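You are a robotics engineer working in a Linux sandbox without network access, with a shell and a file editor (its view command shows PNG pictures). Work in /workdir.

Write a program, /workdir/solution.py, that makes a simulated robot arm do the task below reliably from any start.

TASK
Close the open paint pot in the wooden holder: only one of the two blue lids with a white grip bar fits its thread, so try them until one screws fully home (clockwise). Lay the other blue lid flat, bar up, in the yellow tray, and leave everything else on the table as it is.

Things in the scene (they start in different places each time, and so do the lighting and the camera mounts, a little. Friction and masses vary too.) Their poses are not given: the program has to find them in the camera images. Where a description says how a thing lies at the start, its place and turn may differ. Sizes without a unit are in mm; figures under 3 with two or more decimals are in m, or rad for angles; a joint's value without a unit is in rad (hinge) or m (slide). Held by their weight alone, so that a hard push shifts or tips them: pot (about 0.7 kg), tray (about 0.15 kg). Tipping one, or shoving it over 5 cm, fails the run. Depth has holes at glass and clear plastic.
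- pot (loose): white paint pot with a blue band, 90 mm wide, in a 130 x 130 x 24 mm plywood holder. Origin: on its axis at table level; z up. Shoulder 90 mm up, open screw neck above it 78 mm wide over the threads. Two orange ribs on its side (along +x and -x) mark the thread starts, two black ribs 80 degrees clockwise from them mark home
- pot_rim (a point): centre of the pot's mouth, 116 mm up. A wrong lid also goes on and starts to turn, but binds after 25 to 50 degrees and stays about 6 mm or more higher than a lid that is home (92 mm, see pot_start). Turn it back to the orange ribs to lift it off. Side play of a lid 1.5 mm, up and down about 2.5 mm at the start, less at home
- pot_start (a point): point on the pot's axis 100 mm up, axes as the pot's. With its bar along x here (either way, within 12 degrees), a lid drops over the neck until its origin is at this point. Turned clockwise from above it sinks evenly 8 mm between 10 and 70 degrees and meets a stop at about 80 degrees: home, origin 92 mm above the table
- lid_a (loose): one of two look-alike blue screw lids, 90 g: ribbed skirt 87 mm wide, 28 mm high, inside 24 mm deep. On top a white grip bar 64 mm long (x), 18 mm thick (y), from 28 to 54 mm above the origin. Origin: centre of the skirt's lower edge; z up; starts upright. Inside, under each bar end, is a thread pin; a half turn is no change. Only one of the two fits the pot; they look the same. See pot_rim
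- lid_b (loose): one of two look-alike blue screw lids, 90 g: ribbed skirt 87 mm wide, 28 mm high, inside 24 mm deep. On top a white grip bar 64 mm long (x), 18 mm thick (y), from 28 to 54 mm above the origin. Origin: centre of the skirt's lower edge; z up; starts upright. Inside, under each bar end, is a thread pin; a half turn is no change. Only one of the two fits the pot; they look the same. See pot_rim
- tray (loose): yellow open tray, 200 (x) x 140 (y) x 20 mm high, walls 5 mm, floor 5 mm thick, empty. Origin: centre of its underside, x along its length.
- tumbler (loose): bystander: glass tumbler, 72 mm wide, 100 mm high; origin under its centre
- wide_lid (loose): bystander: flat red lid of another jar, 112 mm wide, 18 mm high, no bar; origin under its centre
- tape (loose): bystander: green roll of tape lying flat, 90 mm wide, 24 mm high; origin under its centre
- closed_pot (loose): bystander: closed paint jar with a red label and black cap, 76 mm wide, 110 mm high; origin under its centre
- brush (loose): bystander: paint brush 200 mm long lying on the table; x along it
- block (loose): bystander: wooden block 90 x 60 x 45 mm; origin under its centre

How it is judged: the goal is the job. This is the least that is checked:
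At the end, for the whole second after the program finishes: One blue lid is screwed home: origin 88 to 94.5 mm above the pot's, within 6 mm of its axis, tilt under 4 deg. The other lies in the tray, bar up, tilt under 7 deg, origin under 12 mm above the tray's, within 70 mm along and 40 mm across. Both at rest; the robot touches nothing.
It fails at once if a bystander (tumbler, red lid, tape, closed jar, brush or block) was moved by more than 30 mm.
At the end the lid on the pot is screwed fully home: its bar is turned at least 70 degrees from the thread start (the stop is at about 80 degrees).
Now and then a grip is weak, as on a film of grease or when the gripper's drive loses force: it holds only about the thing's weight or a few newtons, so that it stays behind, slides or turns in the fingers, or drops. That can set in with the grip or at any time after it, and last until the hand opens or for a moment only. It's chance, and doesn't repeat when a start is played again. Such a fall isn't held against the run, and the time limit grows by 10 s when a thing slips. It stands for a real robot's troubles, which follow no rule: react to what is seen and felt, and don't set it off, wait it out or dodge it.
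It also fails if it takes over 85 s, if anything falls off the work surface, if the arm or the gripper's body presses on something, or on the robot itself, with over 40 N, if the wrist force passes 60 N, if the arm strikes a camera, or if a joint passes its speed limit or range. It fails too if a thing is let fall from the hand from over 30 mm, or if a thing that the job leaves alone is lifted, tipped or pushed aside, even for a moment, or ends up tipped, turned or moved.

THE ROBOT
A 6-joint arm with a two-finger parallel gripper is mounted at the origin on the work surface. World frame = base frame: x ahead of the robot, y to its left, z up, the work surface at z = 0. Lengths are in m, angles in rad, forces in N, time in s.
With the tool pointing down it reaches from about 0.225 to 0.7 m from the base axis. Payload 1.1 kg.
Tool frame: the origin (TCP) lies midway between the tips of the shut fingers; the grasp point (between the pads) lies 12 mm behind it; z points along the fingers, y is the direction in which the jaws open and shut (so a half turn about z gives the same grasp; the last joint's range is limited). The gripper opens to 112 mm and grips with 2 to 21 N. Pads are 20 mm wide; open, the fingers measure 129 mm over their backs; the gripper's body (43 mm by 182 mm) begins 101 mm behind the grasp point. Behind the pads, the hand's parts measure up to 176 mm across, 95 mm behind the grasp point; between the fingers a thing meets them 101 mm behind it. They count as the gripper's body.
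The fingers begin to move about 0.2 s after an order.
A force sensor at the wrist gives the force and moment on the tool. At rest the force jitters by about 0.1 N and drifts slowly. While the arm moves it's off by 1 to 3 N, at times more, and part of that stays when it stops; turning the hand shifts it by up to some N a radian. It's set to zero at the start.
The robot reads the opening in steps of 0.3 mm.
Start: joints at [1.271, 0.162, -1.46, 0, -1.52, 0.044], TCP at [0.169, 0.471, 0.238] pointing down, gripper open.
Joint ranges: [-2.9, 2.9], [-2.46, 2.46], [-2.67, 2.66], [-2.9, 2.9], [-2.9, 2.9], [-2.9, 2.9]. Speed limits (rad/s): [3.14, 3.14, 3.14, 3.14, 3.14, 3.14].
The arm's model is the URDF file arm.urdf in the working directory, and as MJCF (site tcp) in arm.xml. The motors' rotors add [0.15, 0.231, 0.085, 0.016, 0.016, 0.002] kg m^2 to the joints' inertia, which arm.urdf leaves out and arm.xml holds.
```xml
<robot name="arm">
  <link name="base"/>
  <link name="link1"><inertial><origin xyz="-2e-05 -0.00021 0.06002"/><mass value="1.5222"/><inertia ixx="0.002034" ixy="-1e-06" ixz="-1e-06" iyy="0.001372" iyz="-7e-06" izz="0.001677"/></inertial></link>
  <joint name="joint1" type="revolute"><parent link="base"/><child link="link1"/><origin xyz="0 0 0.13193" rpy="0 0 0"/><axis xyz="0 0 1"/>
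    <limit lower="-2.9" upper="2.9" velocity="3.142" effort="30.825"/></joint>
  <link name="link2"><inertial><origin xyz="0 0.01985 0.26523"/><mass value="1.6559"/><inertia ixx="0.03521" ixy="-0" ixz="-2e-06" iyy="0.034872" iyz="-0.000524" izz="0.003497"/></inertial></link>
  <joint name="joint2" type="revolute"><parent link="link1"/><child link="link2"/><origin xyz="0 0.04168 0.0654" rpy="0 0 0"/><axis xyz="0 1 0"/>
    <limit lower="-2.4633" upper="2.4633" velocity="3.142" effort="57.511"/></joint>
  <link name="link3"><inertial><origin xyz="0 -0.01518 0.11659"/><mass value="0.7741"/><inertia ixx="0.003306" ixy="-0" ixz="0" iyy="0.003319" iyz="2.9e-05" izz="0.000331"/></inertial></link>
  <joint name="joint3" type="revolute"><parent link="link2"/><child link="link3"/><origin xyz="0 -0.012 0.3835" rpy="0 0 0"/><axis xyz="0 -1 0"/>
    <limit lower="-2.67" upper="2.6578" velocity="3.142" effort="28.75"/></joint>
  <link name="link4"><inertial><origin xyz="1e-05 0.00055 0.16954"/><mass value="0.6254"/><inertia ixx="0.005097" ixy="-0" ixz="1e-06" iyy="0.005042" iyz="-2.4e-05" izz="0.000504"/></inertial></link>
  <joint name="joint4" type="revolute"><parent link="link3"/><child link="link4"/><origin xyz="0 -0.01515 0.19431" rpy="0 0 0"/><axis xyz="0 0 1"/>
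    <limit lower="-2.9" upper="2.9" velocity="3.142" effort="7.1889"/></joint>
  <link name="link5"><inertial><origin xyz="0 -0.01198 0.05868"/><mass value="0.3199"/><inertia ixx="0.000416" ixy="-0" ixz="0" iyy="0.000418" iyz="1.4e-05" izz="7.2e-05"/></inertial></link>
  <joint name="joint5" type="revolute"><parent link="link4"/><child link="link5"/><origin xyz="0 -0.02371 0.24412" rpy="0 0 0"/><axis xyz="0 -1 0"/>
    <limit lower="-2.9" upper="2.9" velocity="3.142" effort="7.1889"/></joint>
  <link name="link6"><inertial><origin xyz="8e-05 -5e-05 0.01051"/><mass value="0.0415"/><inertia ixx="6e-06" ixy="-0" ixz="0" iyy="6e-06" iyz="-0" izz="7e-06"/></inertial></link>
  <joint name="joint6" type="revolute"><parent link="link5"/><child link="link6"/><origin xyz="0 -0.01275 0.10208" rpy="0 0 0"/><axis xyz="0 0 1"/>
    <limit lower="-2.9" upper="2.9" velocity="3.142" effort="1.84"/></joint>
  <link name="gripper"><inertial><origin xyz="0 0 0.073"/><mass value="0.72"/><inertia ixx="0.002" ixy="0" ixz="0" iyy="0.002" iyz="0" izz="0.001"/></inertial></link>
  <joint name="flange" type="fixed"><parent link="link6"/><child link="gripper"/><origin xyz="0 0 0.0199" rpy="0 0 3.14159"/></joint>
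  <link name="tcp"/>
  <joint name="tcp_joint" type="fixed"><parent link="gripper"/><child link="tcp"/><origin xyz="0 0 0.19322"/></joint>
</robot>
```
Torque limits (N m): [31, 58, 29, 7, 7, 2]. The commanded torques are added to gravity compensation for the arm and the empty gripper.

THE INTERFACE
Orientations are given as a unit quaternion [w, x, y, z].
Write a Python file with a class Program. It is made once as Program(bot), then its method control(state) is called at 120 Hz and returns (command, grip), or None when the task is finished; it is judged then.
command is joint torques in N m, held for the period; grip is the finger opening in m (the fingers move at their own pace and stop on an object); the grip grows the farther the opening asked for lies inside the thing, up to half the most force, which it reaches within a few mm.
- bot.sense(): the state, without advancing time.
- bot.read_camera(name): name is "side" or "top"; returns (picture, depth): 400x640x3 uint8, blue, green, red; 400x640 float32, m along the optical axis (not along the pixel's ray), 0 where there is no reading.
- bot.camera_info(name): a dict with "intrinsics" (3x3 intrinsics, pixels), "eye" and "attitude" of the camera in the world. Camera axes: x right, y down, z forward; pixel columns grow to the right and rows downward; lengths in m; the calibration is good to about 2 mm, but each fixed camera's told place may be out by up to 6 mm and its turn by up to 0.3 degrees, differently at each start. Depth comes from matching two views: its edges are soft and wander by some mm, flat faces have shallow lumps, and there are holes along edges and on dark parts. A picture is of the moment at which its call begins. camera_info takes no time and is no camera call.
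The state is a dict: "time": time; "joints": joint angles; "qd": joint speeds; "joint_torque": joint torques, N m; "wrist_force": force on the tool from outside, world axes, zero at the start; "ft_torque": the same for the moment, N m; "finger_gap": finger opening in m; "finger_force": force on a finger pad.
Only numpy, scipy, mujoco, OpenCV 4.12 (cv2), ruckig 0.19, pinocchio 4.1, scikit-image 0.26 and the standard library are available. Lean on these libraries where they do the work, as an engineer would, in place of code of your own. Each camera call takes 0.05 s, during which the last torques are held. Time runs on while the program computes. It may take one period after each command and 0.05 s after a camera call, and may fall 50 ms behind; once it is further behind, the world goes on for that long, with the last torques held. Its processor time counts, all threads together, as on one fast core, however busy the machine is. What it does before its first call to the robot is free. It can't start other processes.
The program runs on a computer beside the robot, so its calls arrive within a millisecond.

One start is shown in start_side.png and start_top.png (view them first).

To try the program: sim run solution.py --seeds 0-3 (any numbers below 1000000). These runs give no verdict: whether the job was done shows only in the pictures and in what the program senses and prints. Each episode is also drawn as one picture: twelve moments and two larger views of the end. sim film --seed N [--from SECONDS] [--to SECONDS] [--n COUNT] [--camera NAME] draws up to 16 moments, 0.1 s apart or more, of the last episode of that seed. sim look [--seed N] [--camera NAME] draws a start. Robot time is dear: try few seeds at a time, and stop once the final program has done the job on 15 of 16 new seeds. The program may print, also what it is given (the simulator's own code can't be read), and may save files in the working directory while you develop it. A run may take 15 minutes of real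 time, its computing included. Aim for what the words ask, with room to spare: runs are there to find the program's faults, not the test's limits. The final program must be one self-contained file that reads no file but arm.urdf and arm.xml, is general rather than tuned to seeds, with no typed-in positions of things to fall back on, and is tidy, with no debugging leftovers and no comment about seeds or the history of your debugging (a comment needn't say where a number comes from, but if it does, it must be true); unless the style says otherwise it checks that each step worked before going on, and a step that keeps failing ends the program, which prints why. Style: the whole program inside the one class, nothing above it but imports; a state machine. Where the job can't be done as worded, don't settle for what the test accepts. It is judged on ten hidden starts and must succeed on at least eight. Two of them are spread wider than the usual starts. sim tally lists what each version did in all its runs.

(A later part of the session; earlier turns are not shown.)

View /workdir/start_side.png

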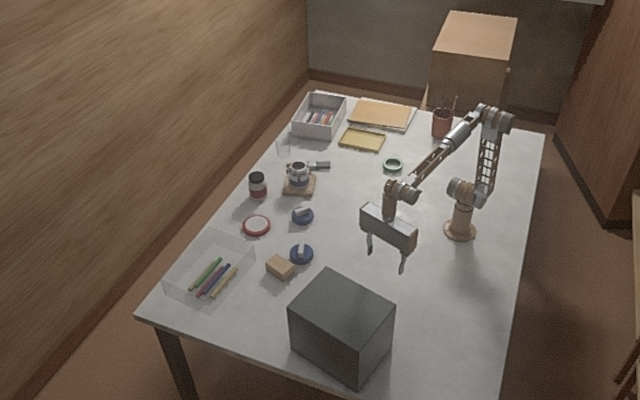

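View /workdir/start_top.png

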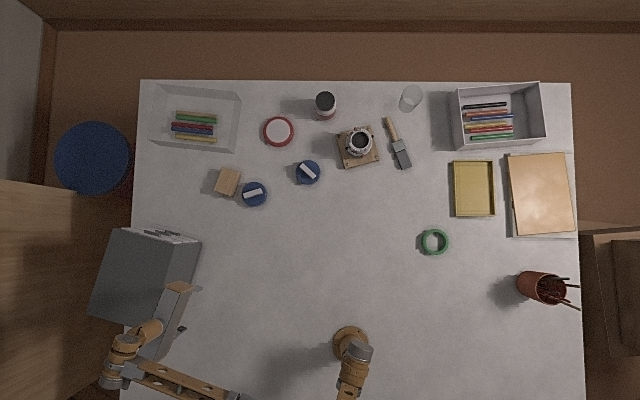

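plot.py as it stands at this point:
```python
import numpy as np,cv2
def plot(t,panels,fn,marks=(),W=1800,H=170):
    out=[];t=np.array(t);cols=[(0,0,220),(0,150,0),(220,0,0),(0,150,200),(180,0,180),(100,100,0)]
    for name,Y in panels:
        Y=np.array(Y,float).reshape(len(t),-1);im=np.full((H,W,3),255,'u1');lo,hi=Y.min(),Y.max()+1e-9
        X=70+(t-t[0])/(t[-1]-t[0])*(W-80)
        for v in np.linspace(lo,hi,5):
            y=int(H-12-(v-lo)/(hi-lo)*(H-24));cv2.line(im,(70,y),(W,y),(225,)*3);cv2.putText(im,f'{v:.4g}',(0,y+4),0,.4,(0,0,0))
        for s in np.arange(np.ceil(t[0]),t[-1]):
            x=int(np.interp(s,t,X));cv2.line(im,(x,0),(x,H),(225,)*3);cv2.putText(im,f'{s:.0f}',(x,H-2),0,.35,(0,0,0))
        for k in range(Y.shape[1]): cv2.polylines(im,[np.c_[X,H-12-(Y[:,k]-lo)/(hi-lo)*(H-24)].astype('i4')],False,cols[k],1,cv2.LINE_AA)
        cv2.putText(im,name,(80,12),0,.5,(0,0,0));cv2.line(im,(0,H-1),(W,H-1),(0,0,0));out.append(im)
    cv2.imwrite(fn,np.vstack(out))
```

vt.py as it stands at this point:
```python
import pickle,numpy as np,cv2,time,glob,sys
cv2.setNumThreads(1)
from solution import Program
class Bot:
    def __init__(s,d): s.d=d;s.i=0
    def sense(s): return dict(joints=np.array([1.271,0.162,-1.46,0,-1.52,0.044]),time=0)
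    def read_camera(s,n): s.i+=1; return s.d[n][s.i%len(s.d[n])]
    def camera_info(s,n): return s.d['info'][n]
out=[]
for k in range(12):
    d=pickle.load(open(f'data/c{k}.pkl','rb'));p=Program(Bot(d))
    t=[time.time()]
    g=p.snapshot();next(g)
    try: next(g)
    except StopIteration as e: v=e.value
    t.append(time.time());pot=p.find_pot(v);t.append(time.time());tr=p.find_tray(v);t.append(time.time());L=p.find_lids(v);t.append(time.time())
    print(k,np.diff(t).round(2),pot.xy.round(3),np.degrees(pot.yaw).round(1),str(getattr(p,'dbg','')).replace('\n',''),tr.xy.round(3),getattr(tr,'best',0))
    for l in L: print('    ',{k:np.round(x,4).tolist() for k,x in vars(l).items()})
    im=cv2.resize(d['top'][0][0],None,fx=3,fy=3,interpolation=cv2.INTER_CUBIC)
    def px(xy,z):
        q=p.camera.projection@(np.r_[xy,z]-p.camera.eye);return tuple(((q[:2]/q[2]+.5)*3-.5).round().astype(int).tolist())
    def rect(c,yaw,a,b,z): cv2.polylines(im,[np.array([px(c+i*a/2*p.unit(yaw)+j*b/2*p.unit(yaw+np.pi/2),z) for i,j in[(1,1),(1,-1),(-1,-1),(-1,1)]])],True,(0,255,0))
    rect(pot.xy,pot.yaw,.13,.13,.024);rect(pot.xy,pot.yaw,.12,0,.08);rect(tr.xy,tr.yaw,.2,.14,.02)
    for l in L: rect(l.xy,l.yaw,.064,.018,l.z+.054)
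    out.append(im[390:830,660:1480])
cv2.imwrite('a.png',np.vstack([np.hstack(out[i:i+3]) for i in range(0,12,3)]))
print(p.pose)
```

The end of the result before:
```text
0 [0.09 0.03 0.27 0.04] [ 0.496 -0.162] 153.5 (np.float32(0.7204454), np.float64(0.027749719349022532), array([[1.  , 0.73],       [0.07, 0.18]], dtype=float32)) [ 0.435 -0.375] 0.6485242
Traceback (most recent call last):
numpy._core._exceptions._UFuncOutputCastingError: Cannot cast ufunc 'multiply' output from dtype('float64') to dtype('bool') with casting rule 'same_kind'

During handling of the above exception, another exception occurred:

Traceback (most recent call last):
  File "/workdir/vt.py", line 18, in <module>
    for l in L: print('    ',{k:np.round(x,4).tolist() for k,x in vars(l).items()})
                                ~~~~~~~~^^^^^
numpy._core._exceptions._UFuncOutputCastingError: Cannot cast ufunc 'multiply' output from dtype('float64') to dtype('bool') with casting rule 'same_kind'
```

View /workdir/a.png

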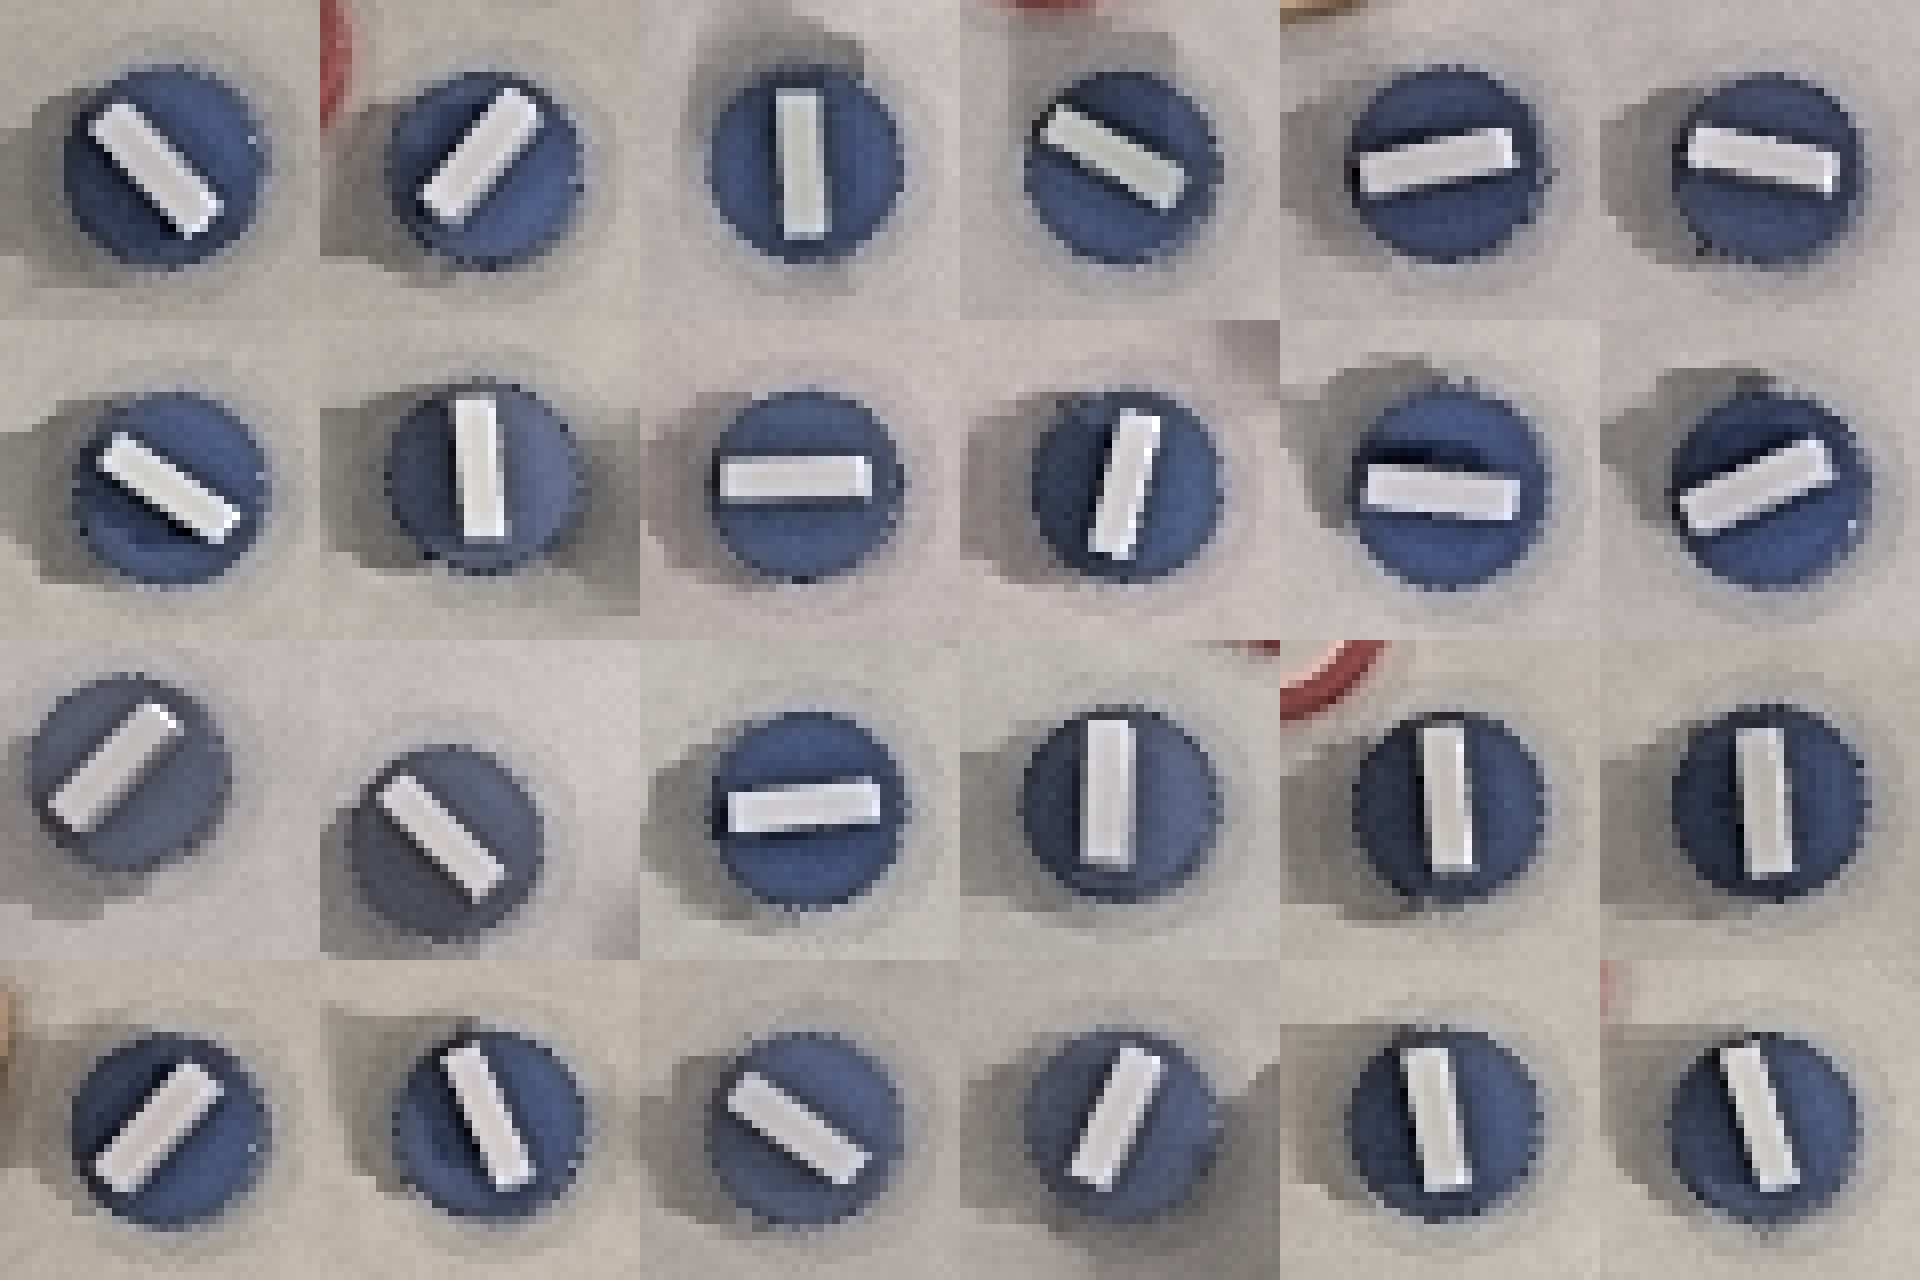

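```bash
cd /workdir; sed -i 's/np.round(x,4)/np.round(x*1.,4)/' vt.py; OMP_NUM_THREADS=1 python3 vt.py | sed 's/np.float..//g'
```

View /workdir/a.png

```text
0 [0.08 0.03 0.22 0.03] [ 0.496 -0.162] 153.5 ((0.7204454), (0.027749719349022532), array([[1.  , 0.73],       [0.07, 0.18]], dtype=float32)) [ 0.435 -0.375] 0.6485242
     {'xy': [0.3605, 0.2806], 'z': -0.0011, 'yaw': 0.7513, 'tilt': 0.059, 'bar_up': 1.0, 'con': 3.6389, 'rms': 0.0907}
     {'xy': [0.681, 0.1969], 'z': -0.0006, 'yaw': -0.6733, 'tilt': 0.1023, 'bar_up': 1.0, 'con': 3.3373, 'rms': 0.0969}
1 [0.08 0.03 0.25 0.04] [0.573 0.089] 47.0 ((0.94137913), (0.027616936378034508), array([[0.18, 0.24],       [0.53, 0.64]], dtype=float32)) [ 0.64  -0.225] 0.6549464
     {'xy': [0.3987, 0.1909], 'z': -0.0008, 'yaw': 0.0539, 'tilt': 0.0195, 'bar_up': 1.0, 'con': 3.1939, 'rms': 0.0744}
     {'xy': [0.6265, 0.2759], 'z': -0.0016, 'yaw': 1.0452, 'tilt': 0.1414, 'bar_up': 1.0, 'con': 3.0876, 'rms': 0.0751}
2 [0.09 0.03 0.25 0.04] [ 0.537 -0.144] 158.0 ((0.74787056), (0.02781444605400437), array([[0.89, 0.73],       [0.05, 0.2 ]], dtype=float32)) [ 0.475 -0.38 ] 0.6775731
     {'xy': [0.6201, 0.2611], 'z': -0.0001, 'yaw': 1.3962, 'tilt': 0.0354, 'bar_up': 1.0, 'con': 3.2305, 'rms': 0.088}
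     {'xy': [0.45, 0.3368], 'z': -0.0012, 'yaw': -1.3504, 'tilt': 0.0189, 'bar_up': 1.0, 'con': 3.5493, 'rms': 0.0858}
3 [0.05 0.03 0.25 0.04] [0.551 0.002] 18.0 ((0.93235946), (0.02774768559731436), array([[0.11, 0.08],       [0.81, 0.77]], dtype=float32)) [ 0.49  -0.265] 0.6929648
     {'xy': [0.4243, 0.1708], 'z': 0.0004, 'yaw': 1.0087, 'tilt': 0.1031, 'bar_up': 1.0, 'con': 3.5159, 'rms': 0.1051}
     {'xy': [0.5711, 0.2077], 'z': -0.0017, 'yaw': 0.1125, 'tilt': 0.1118, 'bar_up': 1.0, 'con': 3.0051, 'rms': 0.1123}
4 [0.06 0.03 0.25 0.03] [ 0.519 -0.066] 47.5 ((0.9470893), (0.027801209773025432), array([[0.13, 0.17],       [0.39, 0.85]], dtype=float32)) [ 0.475 -0.325] 0.7356563
     {'xy': [0.5196, 0.3063], 'z': 0.0001, 'yaw': -1.5241, 'tilt': 0.0626, 'bar_up': 1.0, 'con': 2.9556, 'rms': 0.0832}
     {'xy': [0.4374, 0.1456], 'z': 0.0005, 'yaw': -0.2178, 'tilt': 0.0211, 'bar_up': 1.0, 'con': 3.6015, 'rms': 0.0915}
5 [0.08 0.03 0.25 0.04] [ 0.654 -0.112] 168.5 ((0.7326389), (0.027474894373106743), array([[0.45, 0.63],       [0.13, 0.21]], dtype=float32)) [ 0.515 -0.42 ] 0.7075069
     {'xy': [0.3343, 0.2919], 'z': 0.0, 'yaw': 1.457, 'tilt': 0.0569, 'bar_up': 1.0, 'con': 3.4358, 'rms': 0.0973}
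     {'xy': [0.5018, 0.3821], 'z': -0.0008, 'yaw': -1.1606, 'tilt': 0.0451, 'bar_up': 1.0, 'con': 3.6155, 'rms': 0.0884}
6 [0.08 0.03 0.25 0.05] [ 0.596 -0.05 ] 170.5 ((0.8474528), (0.028350726705935577), array([[0.84, 0.58],       [0.31, 0.33]], dtype=float32)) [ 0.61 -0.25] 0.68415564
     {'xy': [0.5444, 0.3549], 'z': 0.0001, 'yaw': -0.7297, 'tilt': 0.1352, 'bar_up': 1.0, 'con': 2.4007, 'rms': 0.0772}
     {'xy': [0.5439, 0.1754], 'z': -0.0031, 'yaw': 0.7997, 'tilt': 0.1356, 'bar_up': 1.0, 'con': 2.6289, 'rms': 0.0708}
7 [0.08 0.03 0.21 0.04] [0.576 0.059] 169.5 ((0.9066569), (0.027805045287974756), array([[0.77, 0.64],       [0.16, 0.14]], dtype=float32)) [ 0.485 -0.38 ] 0.65172905
     {'xy': [0.4267, 0.1814], 'z': -0.001, 'yaw': -1.4522, 'tilt': 0.0268, 'bar_up': 1.0, 'con': 3.4945, 'rms': 0.0827}
     {'xy': [0.5962, 0.3404], 'z': -0.0025, 'yaw': 0.022, 'tilt': 0.141, 'bar_up': 1.0, 'con': 3.0902, 'rms': 0.0706}
8 [0.08 0.03 0.22 0.04] [ 0.431 -0.023] 34.5 ((0.93412274), (0.028024156170836246), array([[0.17, 0.04],       [0.64, 0.91]], dtype=float32)) [ 0.41 -0.25] 0.6801488
     {'xy': [0.6096, 0.1874], 'z': -0.0021, 'yaw': 0.1157, 'tilt': 0.0717, 'bar_up': 1.0, 'con': 3.5773, 'rms': 0.088}
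     {'xy': [0.4296, 0.2391], 'z': -0.0029, 'yaw': 0.1224, 'tilt': 0.0965, 'bar_up': 1.0, 'con': 3.8633, 'rms': 0.0814}
9 [0.08 0.03 0.22 0.03] [ 0.551 -0.055] 168.0 ((0.89386666), (0.02773620871691171), array([[0.89, 0.73],       [0.13, 0.13]], dtype=float32)) [ 0.47 -0.27] 0.6689864
     {'xy': [0.4879, 0.3449], 'z': -0.0013, 'yaw': -0.734, 'tilt': 0.0842, 'bar_up': 1.0, 'con': 3.3879, 'rms': 0.0792}
     {'xy': [0.6066, 0.1598], 'z': -0.0013, 'yaw': 0.3769, 'tilt': 0.0511, 'bar_up': 1.0, 'con': 3.3003, 'rms': 0.1055}
10 [0.08 0.03 0.21 0.03] [0.546 0.075] 1.5 ((0.8806966), (0.027831150835582845), array([[0.33, 0.28],       [0.87, 0.67]], dtype=float32)) [ 0.45  -0.205] 0.72896546
     {'xy': [0.5757, 0.2268], 'z': -0.0009, 'yaw': -0.3826, 'tilt': 0.0279, 'bar_up': 1.0, 'con': 2.8854, 'rms': 0.0763}
     {'xy': [0.413, 0.2777], 'z': -0.0009, 'yaw': 0.983, 'tilt': 0.0443, 'bar_up': 1.0, 'con': 2.6709, 'rms': 0.078}
11 [0.08 0.03 0.21 0.04] [ 0.513 -0.07 ] 154.0 ((0.9258355), (0.027876602667903008), array([[0.73, 0.67],       [0.13, 0.17]], dtype=float32)) [ 0.4   -0.375] 0.6858398
     {'xy': [0.661, 0.196], 'z': -0.0014, 'yaw': 0.292, 'tilt': 0.0447, 'bar_up': 1.0, 'con': 3.3241, 'rms': 0.0907}
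     {'xy': [0.5141, 0.283], 'z': 0.0, 'yaw': 0.1808, 'tilt': 0.0338, 'bar_up': 1.0, 'con': 3.4169, 'rms': 0.0929}
[0.16849139 0.47082306 0.23816932 1.22700265]
```

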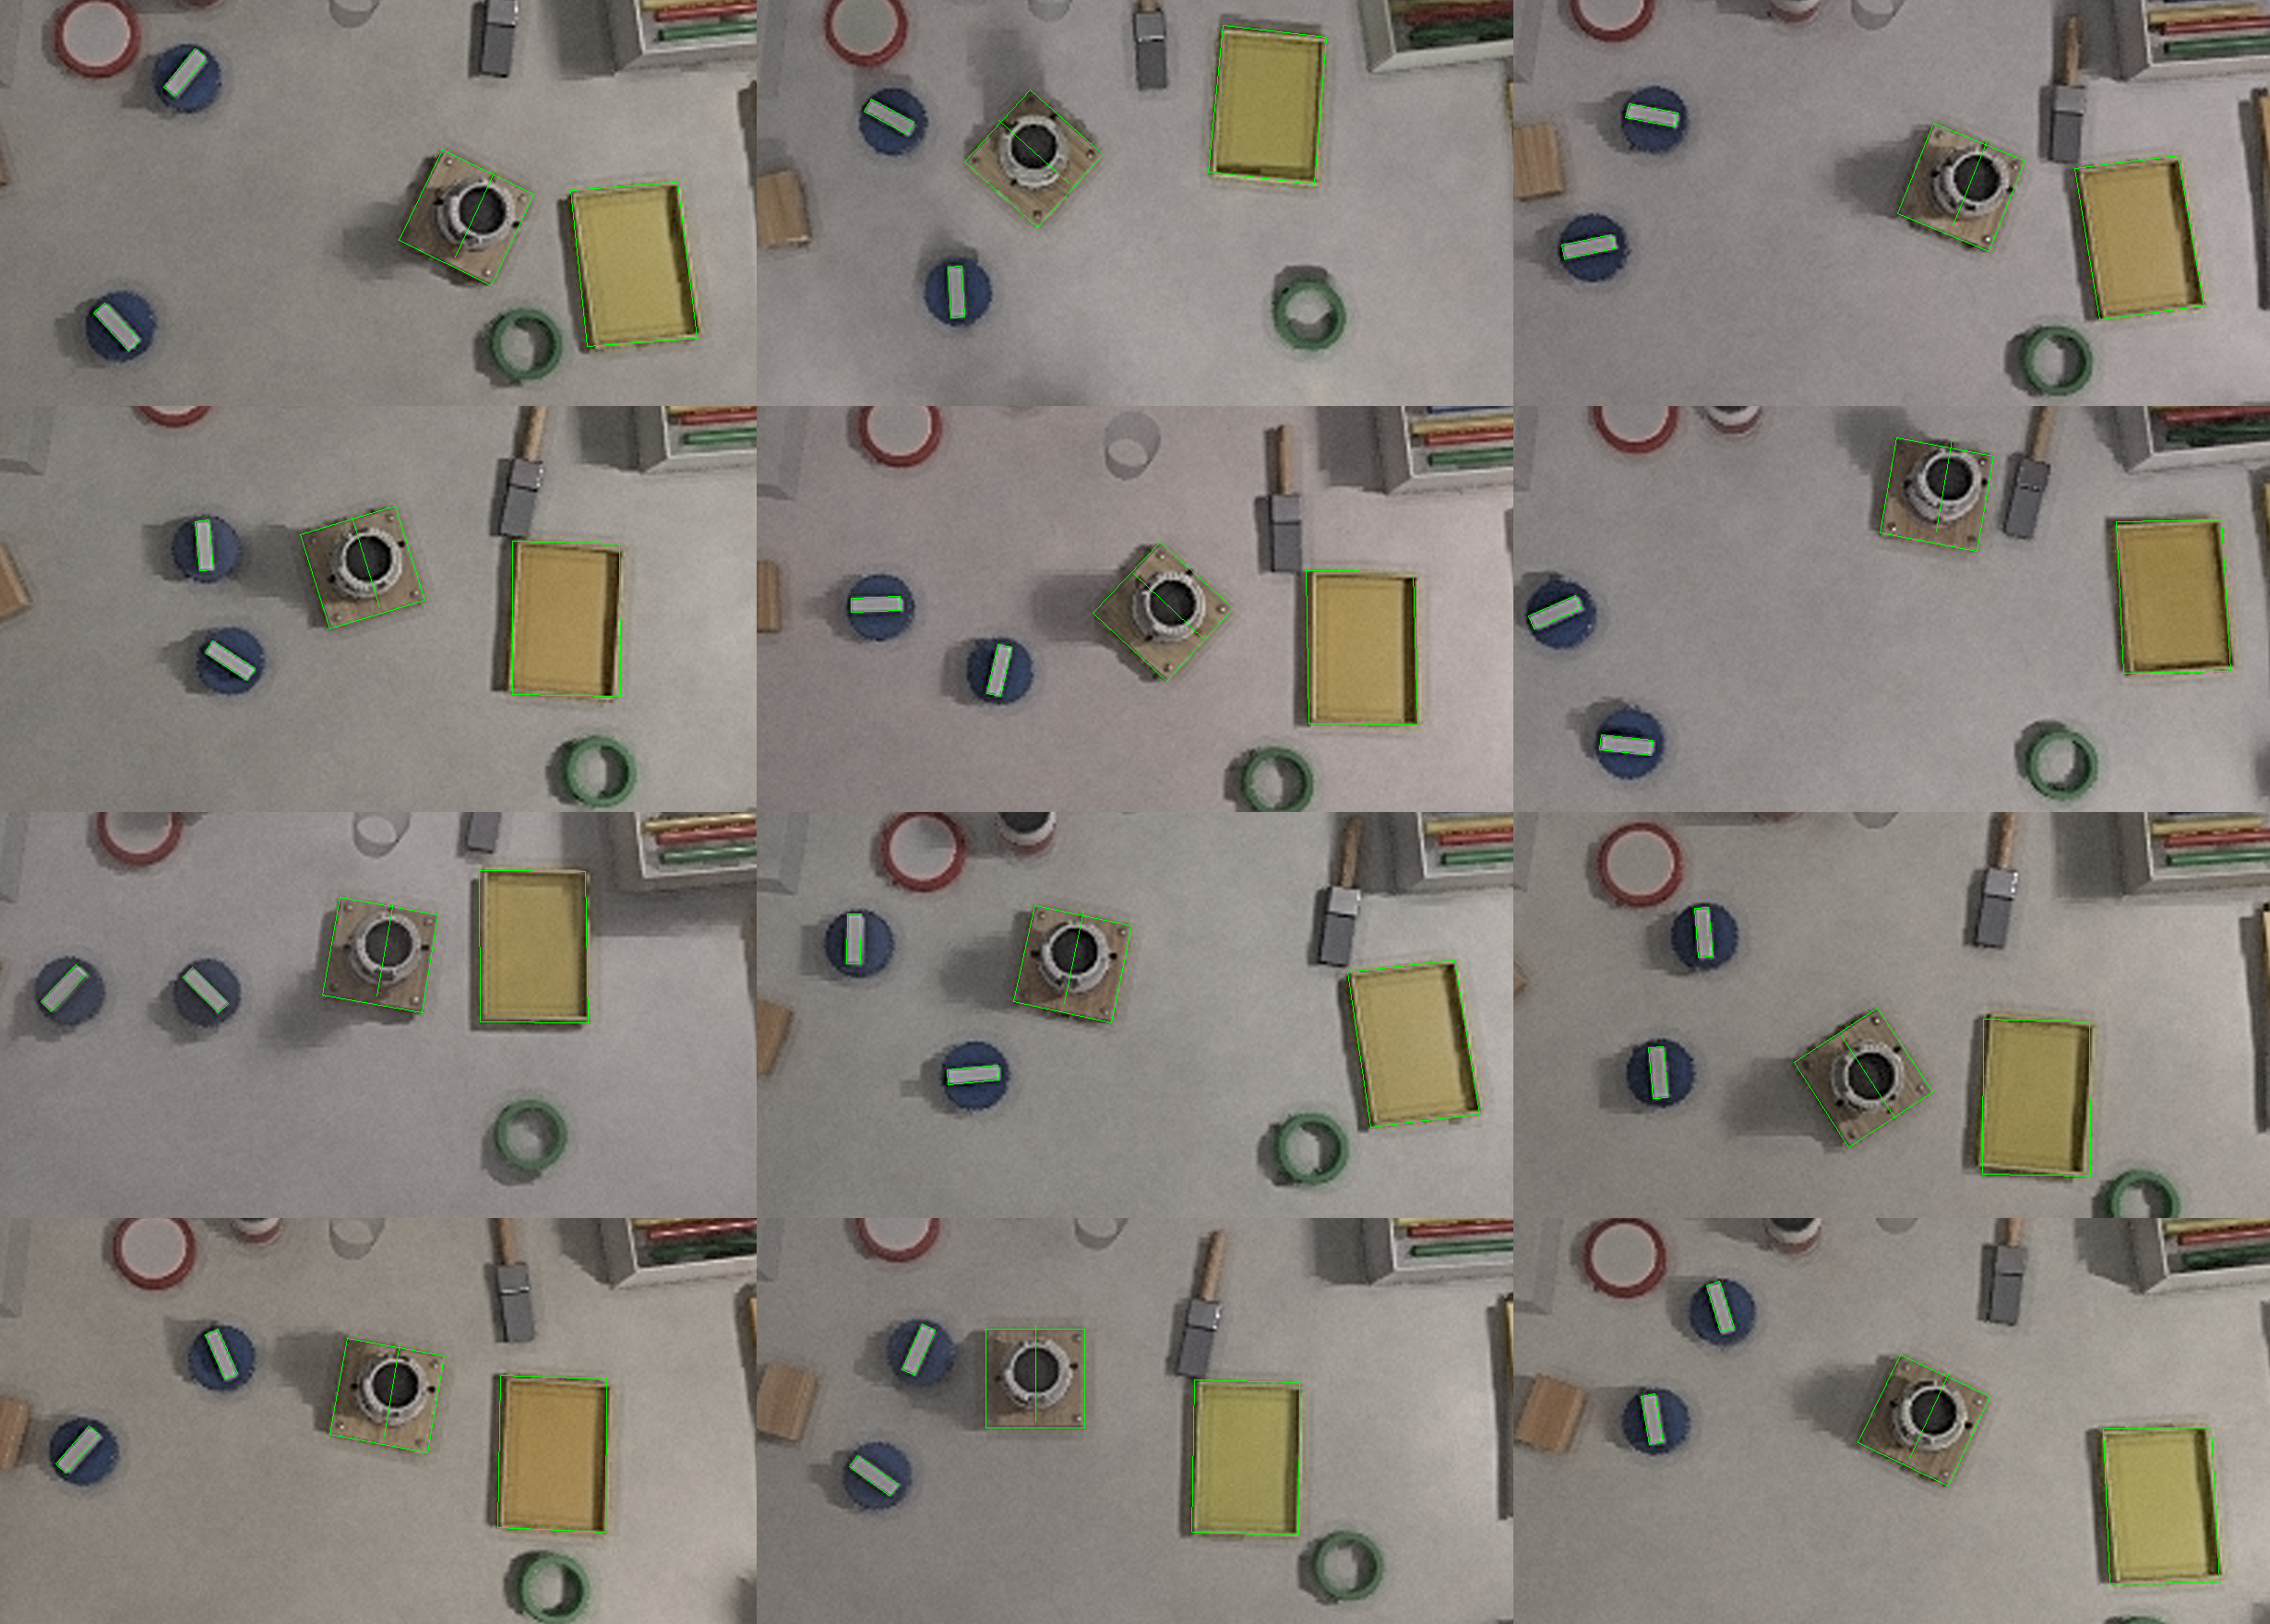

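```bash
cd /workdir; cp solution.py base.py; cat > states.txt <<'E'
    def state_look(self):
        view = yield from self.snapshot()
        self.pot = self.find_pot(view); self.tray = self.find_tray(view); self.lids = self.find_lids(view)
        self.lids.sort(key=lambda l: np.linalg.norm(l.xy - self.pot.xy))
        self.coasting = False
        self.k = 0
        return "gauge"

    def state_gauge(self):
        pot = self.pot
        yaw = self.hand_yaw(pot.xy, pot.yaw - self.HOME_TURN / 2, np.pi / 2)
        xy = pot.xy.copy()
        yield from self.move([*xy, 0.15, yaw], blend=0.01)
        for turn in (0, np.pi / 2):
            jaws = self.unit(yaw + turn + np.pi / 2)
            yield from self.move([*xy, 0.125, yaw + turn], spin=2.2)
            yield from self.move_z(0.072, speed=0.12)
            self.compliant = True
            self.stiffness = self.KP * [1, 1, 1, 0.1, 0.1, 1]
            yield from self.set_grip(0.086)
            xy += jaws * ((self.pose[:2] - xy) @ jaws)
            self.say(f"first {(xy - pot.xy) * 1000} gap {self.sensed['finger_gap']}")
            yield from self.move([*xy, *self.target[2:]])
            self.stiffness = self.KP
            felt = []
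            for push in (0.005, -0.005):
                yield from self.move([*(xy + push * jaws), *self.target[2:]])
                yield from self.wait(0.15)
                felt.append((self.pose[:2] - xy) @ jaws)
            xy += jaws * np.mean(felt)
            self.say(f"felt {np.array(felt) * 1000} {(xy - pot.xy) * 1000}")
            yield from self.move([*xy, *self.target[2:]])
            yield from self.set_grip(self.WIDE_OPEN)
            self.compliant = False
            yield from self.move_z(0.125, blend=0.02)
        self.bias = xy - pot.xy
        pot.xy = xy
        for l in self.lids: l.xy = l.xy + self.bias
        yield from self.move_z(0.16, blend=0.02)
        return "pick"

    def state_pick(self):
        lid = self.lids[self.k]
        self.grip = self.OPEN
        yield from self.move([*lid.xy, 0.16, self.hand_yaw(lid.xy, lid.yaw)], blend=0.01)
        yield from self.move_z(self.GRASP_Z, speed=0.25)
        yield from self.wait(0.1)
        yield from self.set_grip(0.0)
        self.say(f"grip {self.sensed['finger_gap']} {self.sensed['finger_force']} {self.pose - self.ref}")
        yield from self.move_z(0.17, blend=0.02)
        return "seat"

    def state_seat(self):
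        pot = self.pot
        self.yaw0 = self.hand_yaw(pot.xy, pot.yaw, -self.HOME_TURN)
        yield from self.move([*pot.xy, 0.17, self.yaw0], blend=0.01)
        yield from self.move_z(self.GRASP_Z + 0.122)
        yield from self.wait(0.3)
        tare = self.force.copy()
        self.compliant = True
        yield from self.move_z(self.GRASP_Z + 0.092, speed=0.02, until=lambda: self.force[2] - tare[2] > 4)
        self.halt(self.ref)
        yield from self.wait(0.3)
        self.say(f"contact {self.pose[2] - self.GRASP_Z} {(self.pose - self.ref) * 1000} {self.force - tare}")
        if self.pose[2] - self.GRASP_Z > 0.104:
            z = self.ref[2] - 0.001
            for a in np.arange(0, 30, 0.4):
                hit = yield from self.move([*(pot.xy + self.unit(a) * (0.002 + a * 0.0003)), z, self.yaw0], blend=0.001)
                if self.force[2] - tare[2] < 2.5: z -= 0.0007
                if self.pose[2] - self.GRASP_Z < 0.103: break
            self.say(f"search {a} {self.pose[2] - self.GRASP_Z} {(self.pose[:2] - pot.xy) * 1000}")
        return "screw"

    def state_screw(self):
        xy = self.pose[:2].copy()
        yield from self.move([*xy, self.GRASP_Z + 0.099, self.yaw0])
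        stop = lambda: self.twist > self.STOP_TORQUE
        yield from self.move([*xy, self.GRASP_Z + 0.089, self.yaw0 - np.radians(95)], spin=0.7, until=stop)
        self.halt(self.ref)
        yield from self.wait(0.3)
        turned = np.degrees(self.yaw0 - self.pose[3])
        self.say(f"turned {turned} z {self.pose[2] - self.GRASP_Z} gap {self.sensed['finger_gap']}")
        if turned > 65:
            yield from self.set_grip(self.OPEN)
            self.compliant = False
            yield from self.move_z(0.2)
            yield from self.move([0.24, 0, 0.24, self.hand_yaw([1, 0], 0)])
            yield from self.wait(0.2)
            view = yield from self.snapshot()
            self.say(f"{self.find_lids(view)} {self.pot} {self.holder_yaw(view, self.pot.xy - self.bias)} {self.bias}")
            return "done"
        yield from self.move([*xy, self.GRASP_Z + 0.100, self.yaw0], spin=0.7)
        yield from self.wait(0.2)
        yield from self.move_z(0.17, speed=0.04)
        self.compliant = False
        yield from self.move([*self.tray.xy, 0.17, self.yaw0], blend=0.01)
        yield from self.move_z(self.GRASP_Z + 0.005, speed=0.2)
        yield from self.set_grip(self.OPEN)
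        yield from self.move_z(0.17, blend=0.02)
        self.k += 1
        return "pick" if self.k < 2 else "done"
E
cat > wrap.txt <<'E'


_P = Program
class Program(_P):
    def __init__(s, bot):
        super().__init__(bot); s._L = []; s._V = []
    def snapshot(s):
        v = yield from super().snapshot()
        s._V.append(dict(t=s.sensed['time'], view=v, camera=s.camera)); return v
    def control(s, st):
        r = super().control(st)
        s._L.append(dict(st, pose=s.pose.copy(), ref=s.ref.copy(), twist=s.twist, force=s.force.copy(), tau=None if r is None else r[0]))
        if r is None or (st['time'] > 84 and not hasattr(s, '_sv')):
            import pickle, os
            s._sv = 1
            k = len(os.listdir('logs')); pickle.dump((s._L, s._V), open(f'logs/{k}.pkl', 'wb')); print('log', k)
        return r
E
mkdir -p logs
python3 -c "
open('dev.py','w').write(open('base.py').read().replace('    #STATES\n',open('states.txt').read())+open('wrap.txt').read())"
cat > pl.py <<'E'
import pickle,numpy as np,sys
from plot import plot
L,V=pickle.load(open(f'logs/{sys.argv[1]}.pkl','rb'))
if len(sys.argv)>2: L=[l for l in L if float(sys.argv[2])<l['time']<float(sys.argv[3])]
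g=lambda k:np.array([l[k] for l in L]);P=g('pose');R=g('ref')
plot(g('time'),[('err mm',(P-R)[:,:3]*1e3),('xy',(P[:,:2]-P[0,:2])*1e3),('z-32',np.c_[P[:,2],R[:,2]]*1e3-32),('yaw',np.degrees(np.c_[P[:,3],R[:,3]])),('F',g('force')-g('force')[0]),('twist,Tz',np.c_[g('twist'),g('ft_torque')[:,2]-g('ft_torque')[0,2]]),('gap',g('finger_gap')*1e3),('ff',g('finger_force'))],'b.png')
E
sim run dev.py --seeds 0-1; python3 pl.py 0
```

View /workdir/b.png

```text
seed 0: ran (38.97 s, 0.31 s of it while the program computed)
  peaks (forces smoothed over 0.04 s; joint_speed as a share of its limit): {'wrist_N': 5.79, 'joint_speed': 0.73}
  printed:
      3.6 s  first [-2.22363491 -0.99002605] gap 0.08951600000000001
      4.5 s  felt [ 2.45058683 -6.5236042 ] [-4.08407817 -1.81834875]
      7.8 s  first [-4.79806572 -0.21470646] gap 0.08951600000000001
      8.8 s  felt [ 4.44237595 -3.62626335] [-4.96403717  0.15807152]
     12.6 s  grip 0.018032 10.47948494553566 [0.00017647 0.00107193 0.00072419 0.00476328]
     15.5 s  contact 0.1169372118718594 [ 0.07776249 -0.25792345  2.3735818  -7.96255962] [-0.95712785  0.25843291  4.69606162]
     16.5 s  search 7.2 0.10292721334873398 [ 2.19354847 -0.46941775]
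     18.6 s  turned 59.68889989923798 z 0.09906454990786623 gap 0.018032
     27.5 s  grip 0.018032 10.499323904514313 [-0.00028934  0.00085146  0.0004128   0.00073426]
     31.5 s  contact 0.1000181352181019 [ 1.30971927  0.88863951  2.28783847 -5.38274214] [0.18873374 0.3333216  4.49613173]
     34.5 s  turned 94.08674936662055 z 0.09302561283162017 gap 0.018032
     37.4 s  [namespace(xy=array([ 0.49770385, -0.16141062]), z=np.float64(0.09179071872287654), yaw=np.float64(1.0531645860009042), tilt=np.float64(0.07439094967496972), bar_up=np.True_, con=np.float64(3.507855094791142), rms=np.float64(0.13779170749837438)), namespace(xy=array([ 0.43404484, -0.37620564]), z=np.float64(0.003457803859845763), yaw=np.float64(-0.4445727081560075), tilt=np.float64(0.09118709721800901), bar_up=np.True_, con=np.float64(2.987443627995572), rms=np.float64(0.15598217534072736))] namespace(xy=array([ 0.49117347, -0.1620623 ]), yaw=np.float64(2.6878070480712672)) 0.8988445647770797 [-0.00496404  0.00015807]
    log 1
seed 1: ran (36.55 s, 0.38 s of it while the program computed)
  peaks (forces smoothed over 0.04 s; joint_speed as a share of its limit): {'wrist_N': 6.1, 'joint_speed': 0.74}
  printed:
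      3.1 s  first [ 0.26776639 -2.03388762] gap 0.089838
      4.1 s  felt [ 3.20223079 -3.96450417] [ 0.31751471 -2.41176363]
      7.4 s  first [ 2.82374074 -2.08181272] gap 0.089838
      8.4 s  felt [ 2.49132511 -6.59872024] [ 4.85986864 -1.81375139]
     11.8 s  grip 0.018032 10.485730022192001 [-0.000546    0.0013646   0.00086248  0.00941191]
     15.1 s  contact 0.10036476455245125 [ 1.56060512 -0.61885508  2.30113448  1.51726983] [ 0.07565103 -0.02627311  4.5662217 ]
     17.2 s  turned 63.64127263940253 z 0.09916253175027462 gap 0.018032
     26.0 s  grip 0.018032 10.47636017203331 [ 3.93397349e-04 -6.02143413e-05  5.14982783e-04  1.66860902e-03]
     28.5 s  contact 0.11669237502800822 [ 0.56860284  0.81843712  2.29541162 -5.01827436] [0.00788033 0.05873029 3.88904039]
     29.3 s  search 6.0 0.10281447238280844 [ 3.11027983 -1.07223387]
     32.4 s  turned 94.77875346684354 z 0.09316548164701094 gap 0.018032
     35.0 s  [namespace(xy=array([0.57921237, 0.08769444]), z=np.float64(0.091365166491138), yaw=np.float64(-0.7839788642860682), tilt=np.float64(0.031075802150129707), bar_up=np.True_, con=np.float64(2.4991150494902583), rms=np.float64(0.11349754538674971)), namespace(xy=array([ 0.63616933, -0.22306984]), z=np.float64(0.006276900074623091), yaw=np.float64(0.8349195489845505), tilt=np.float64(0.2235266845802603), bar_up=np.True_, con=np.float64(2.86514243269024), rms=np.float64(0.0920525564737075))] namespace(xy=array([0.57726455, 0.08747052]), yaw=np.float64(0.8290313946973066)) 0.5497787143782138 [ 0.00485987 -0.00181375]
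    log 0
seed 0 drawn, picture: /workdir/pics/film_16_0.png
seed 1 drawn, picture: /workdir/pics/film_16_1.png
2 run
```

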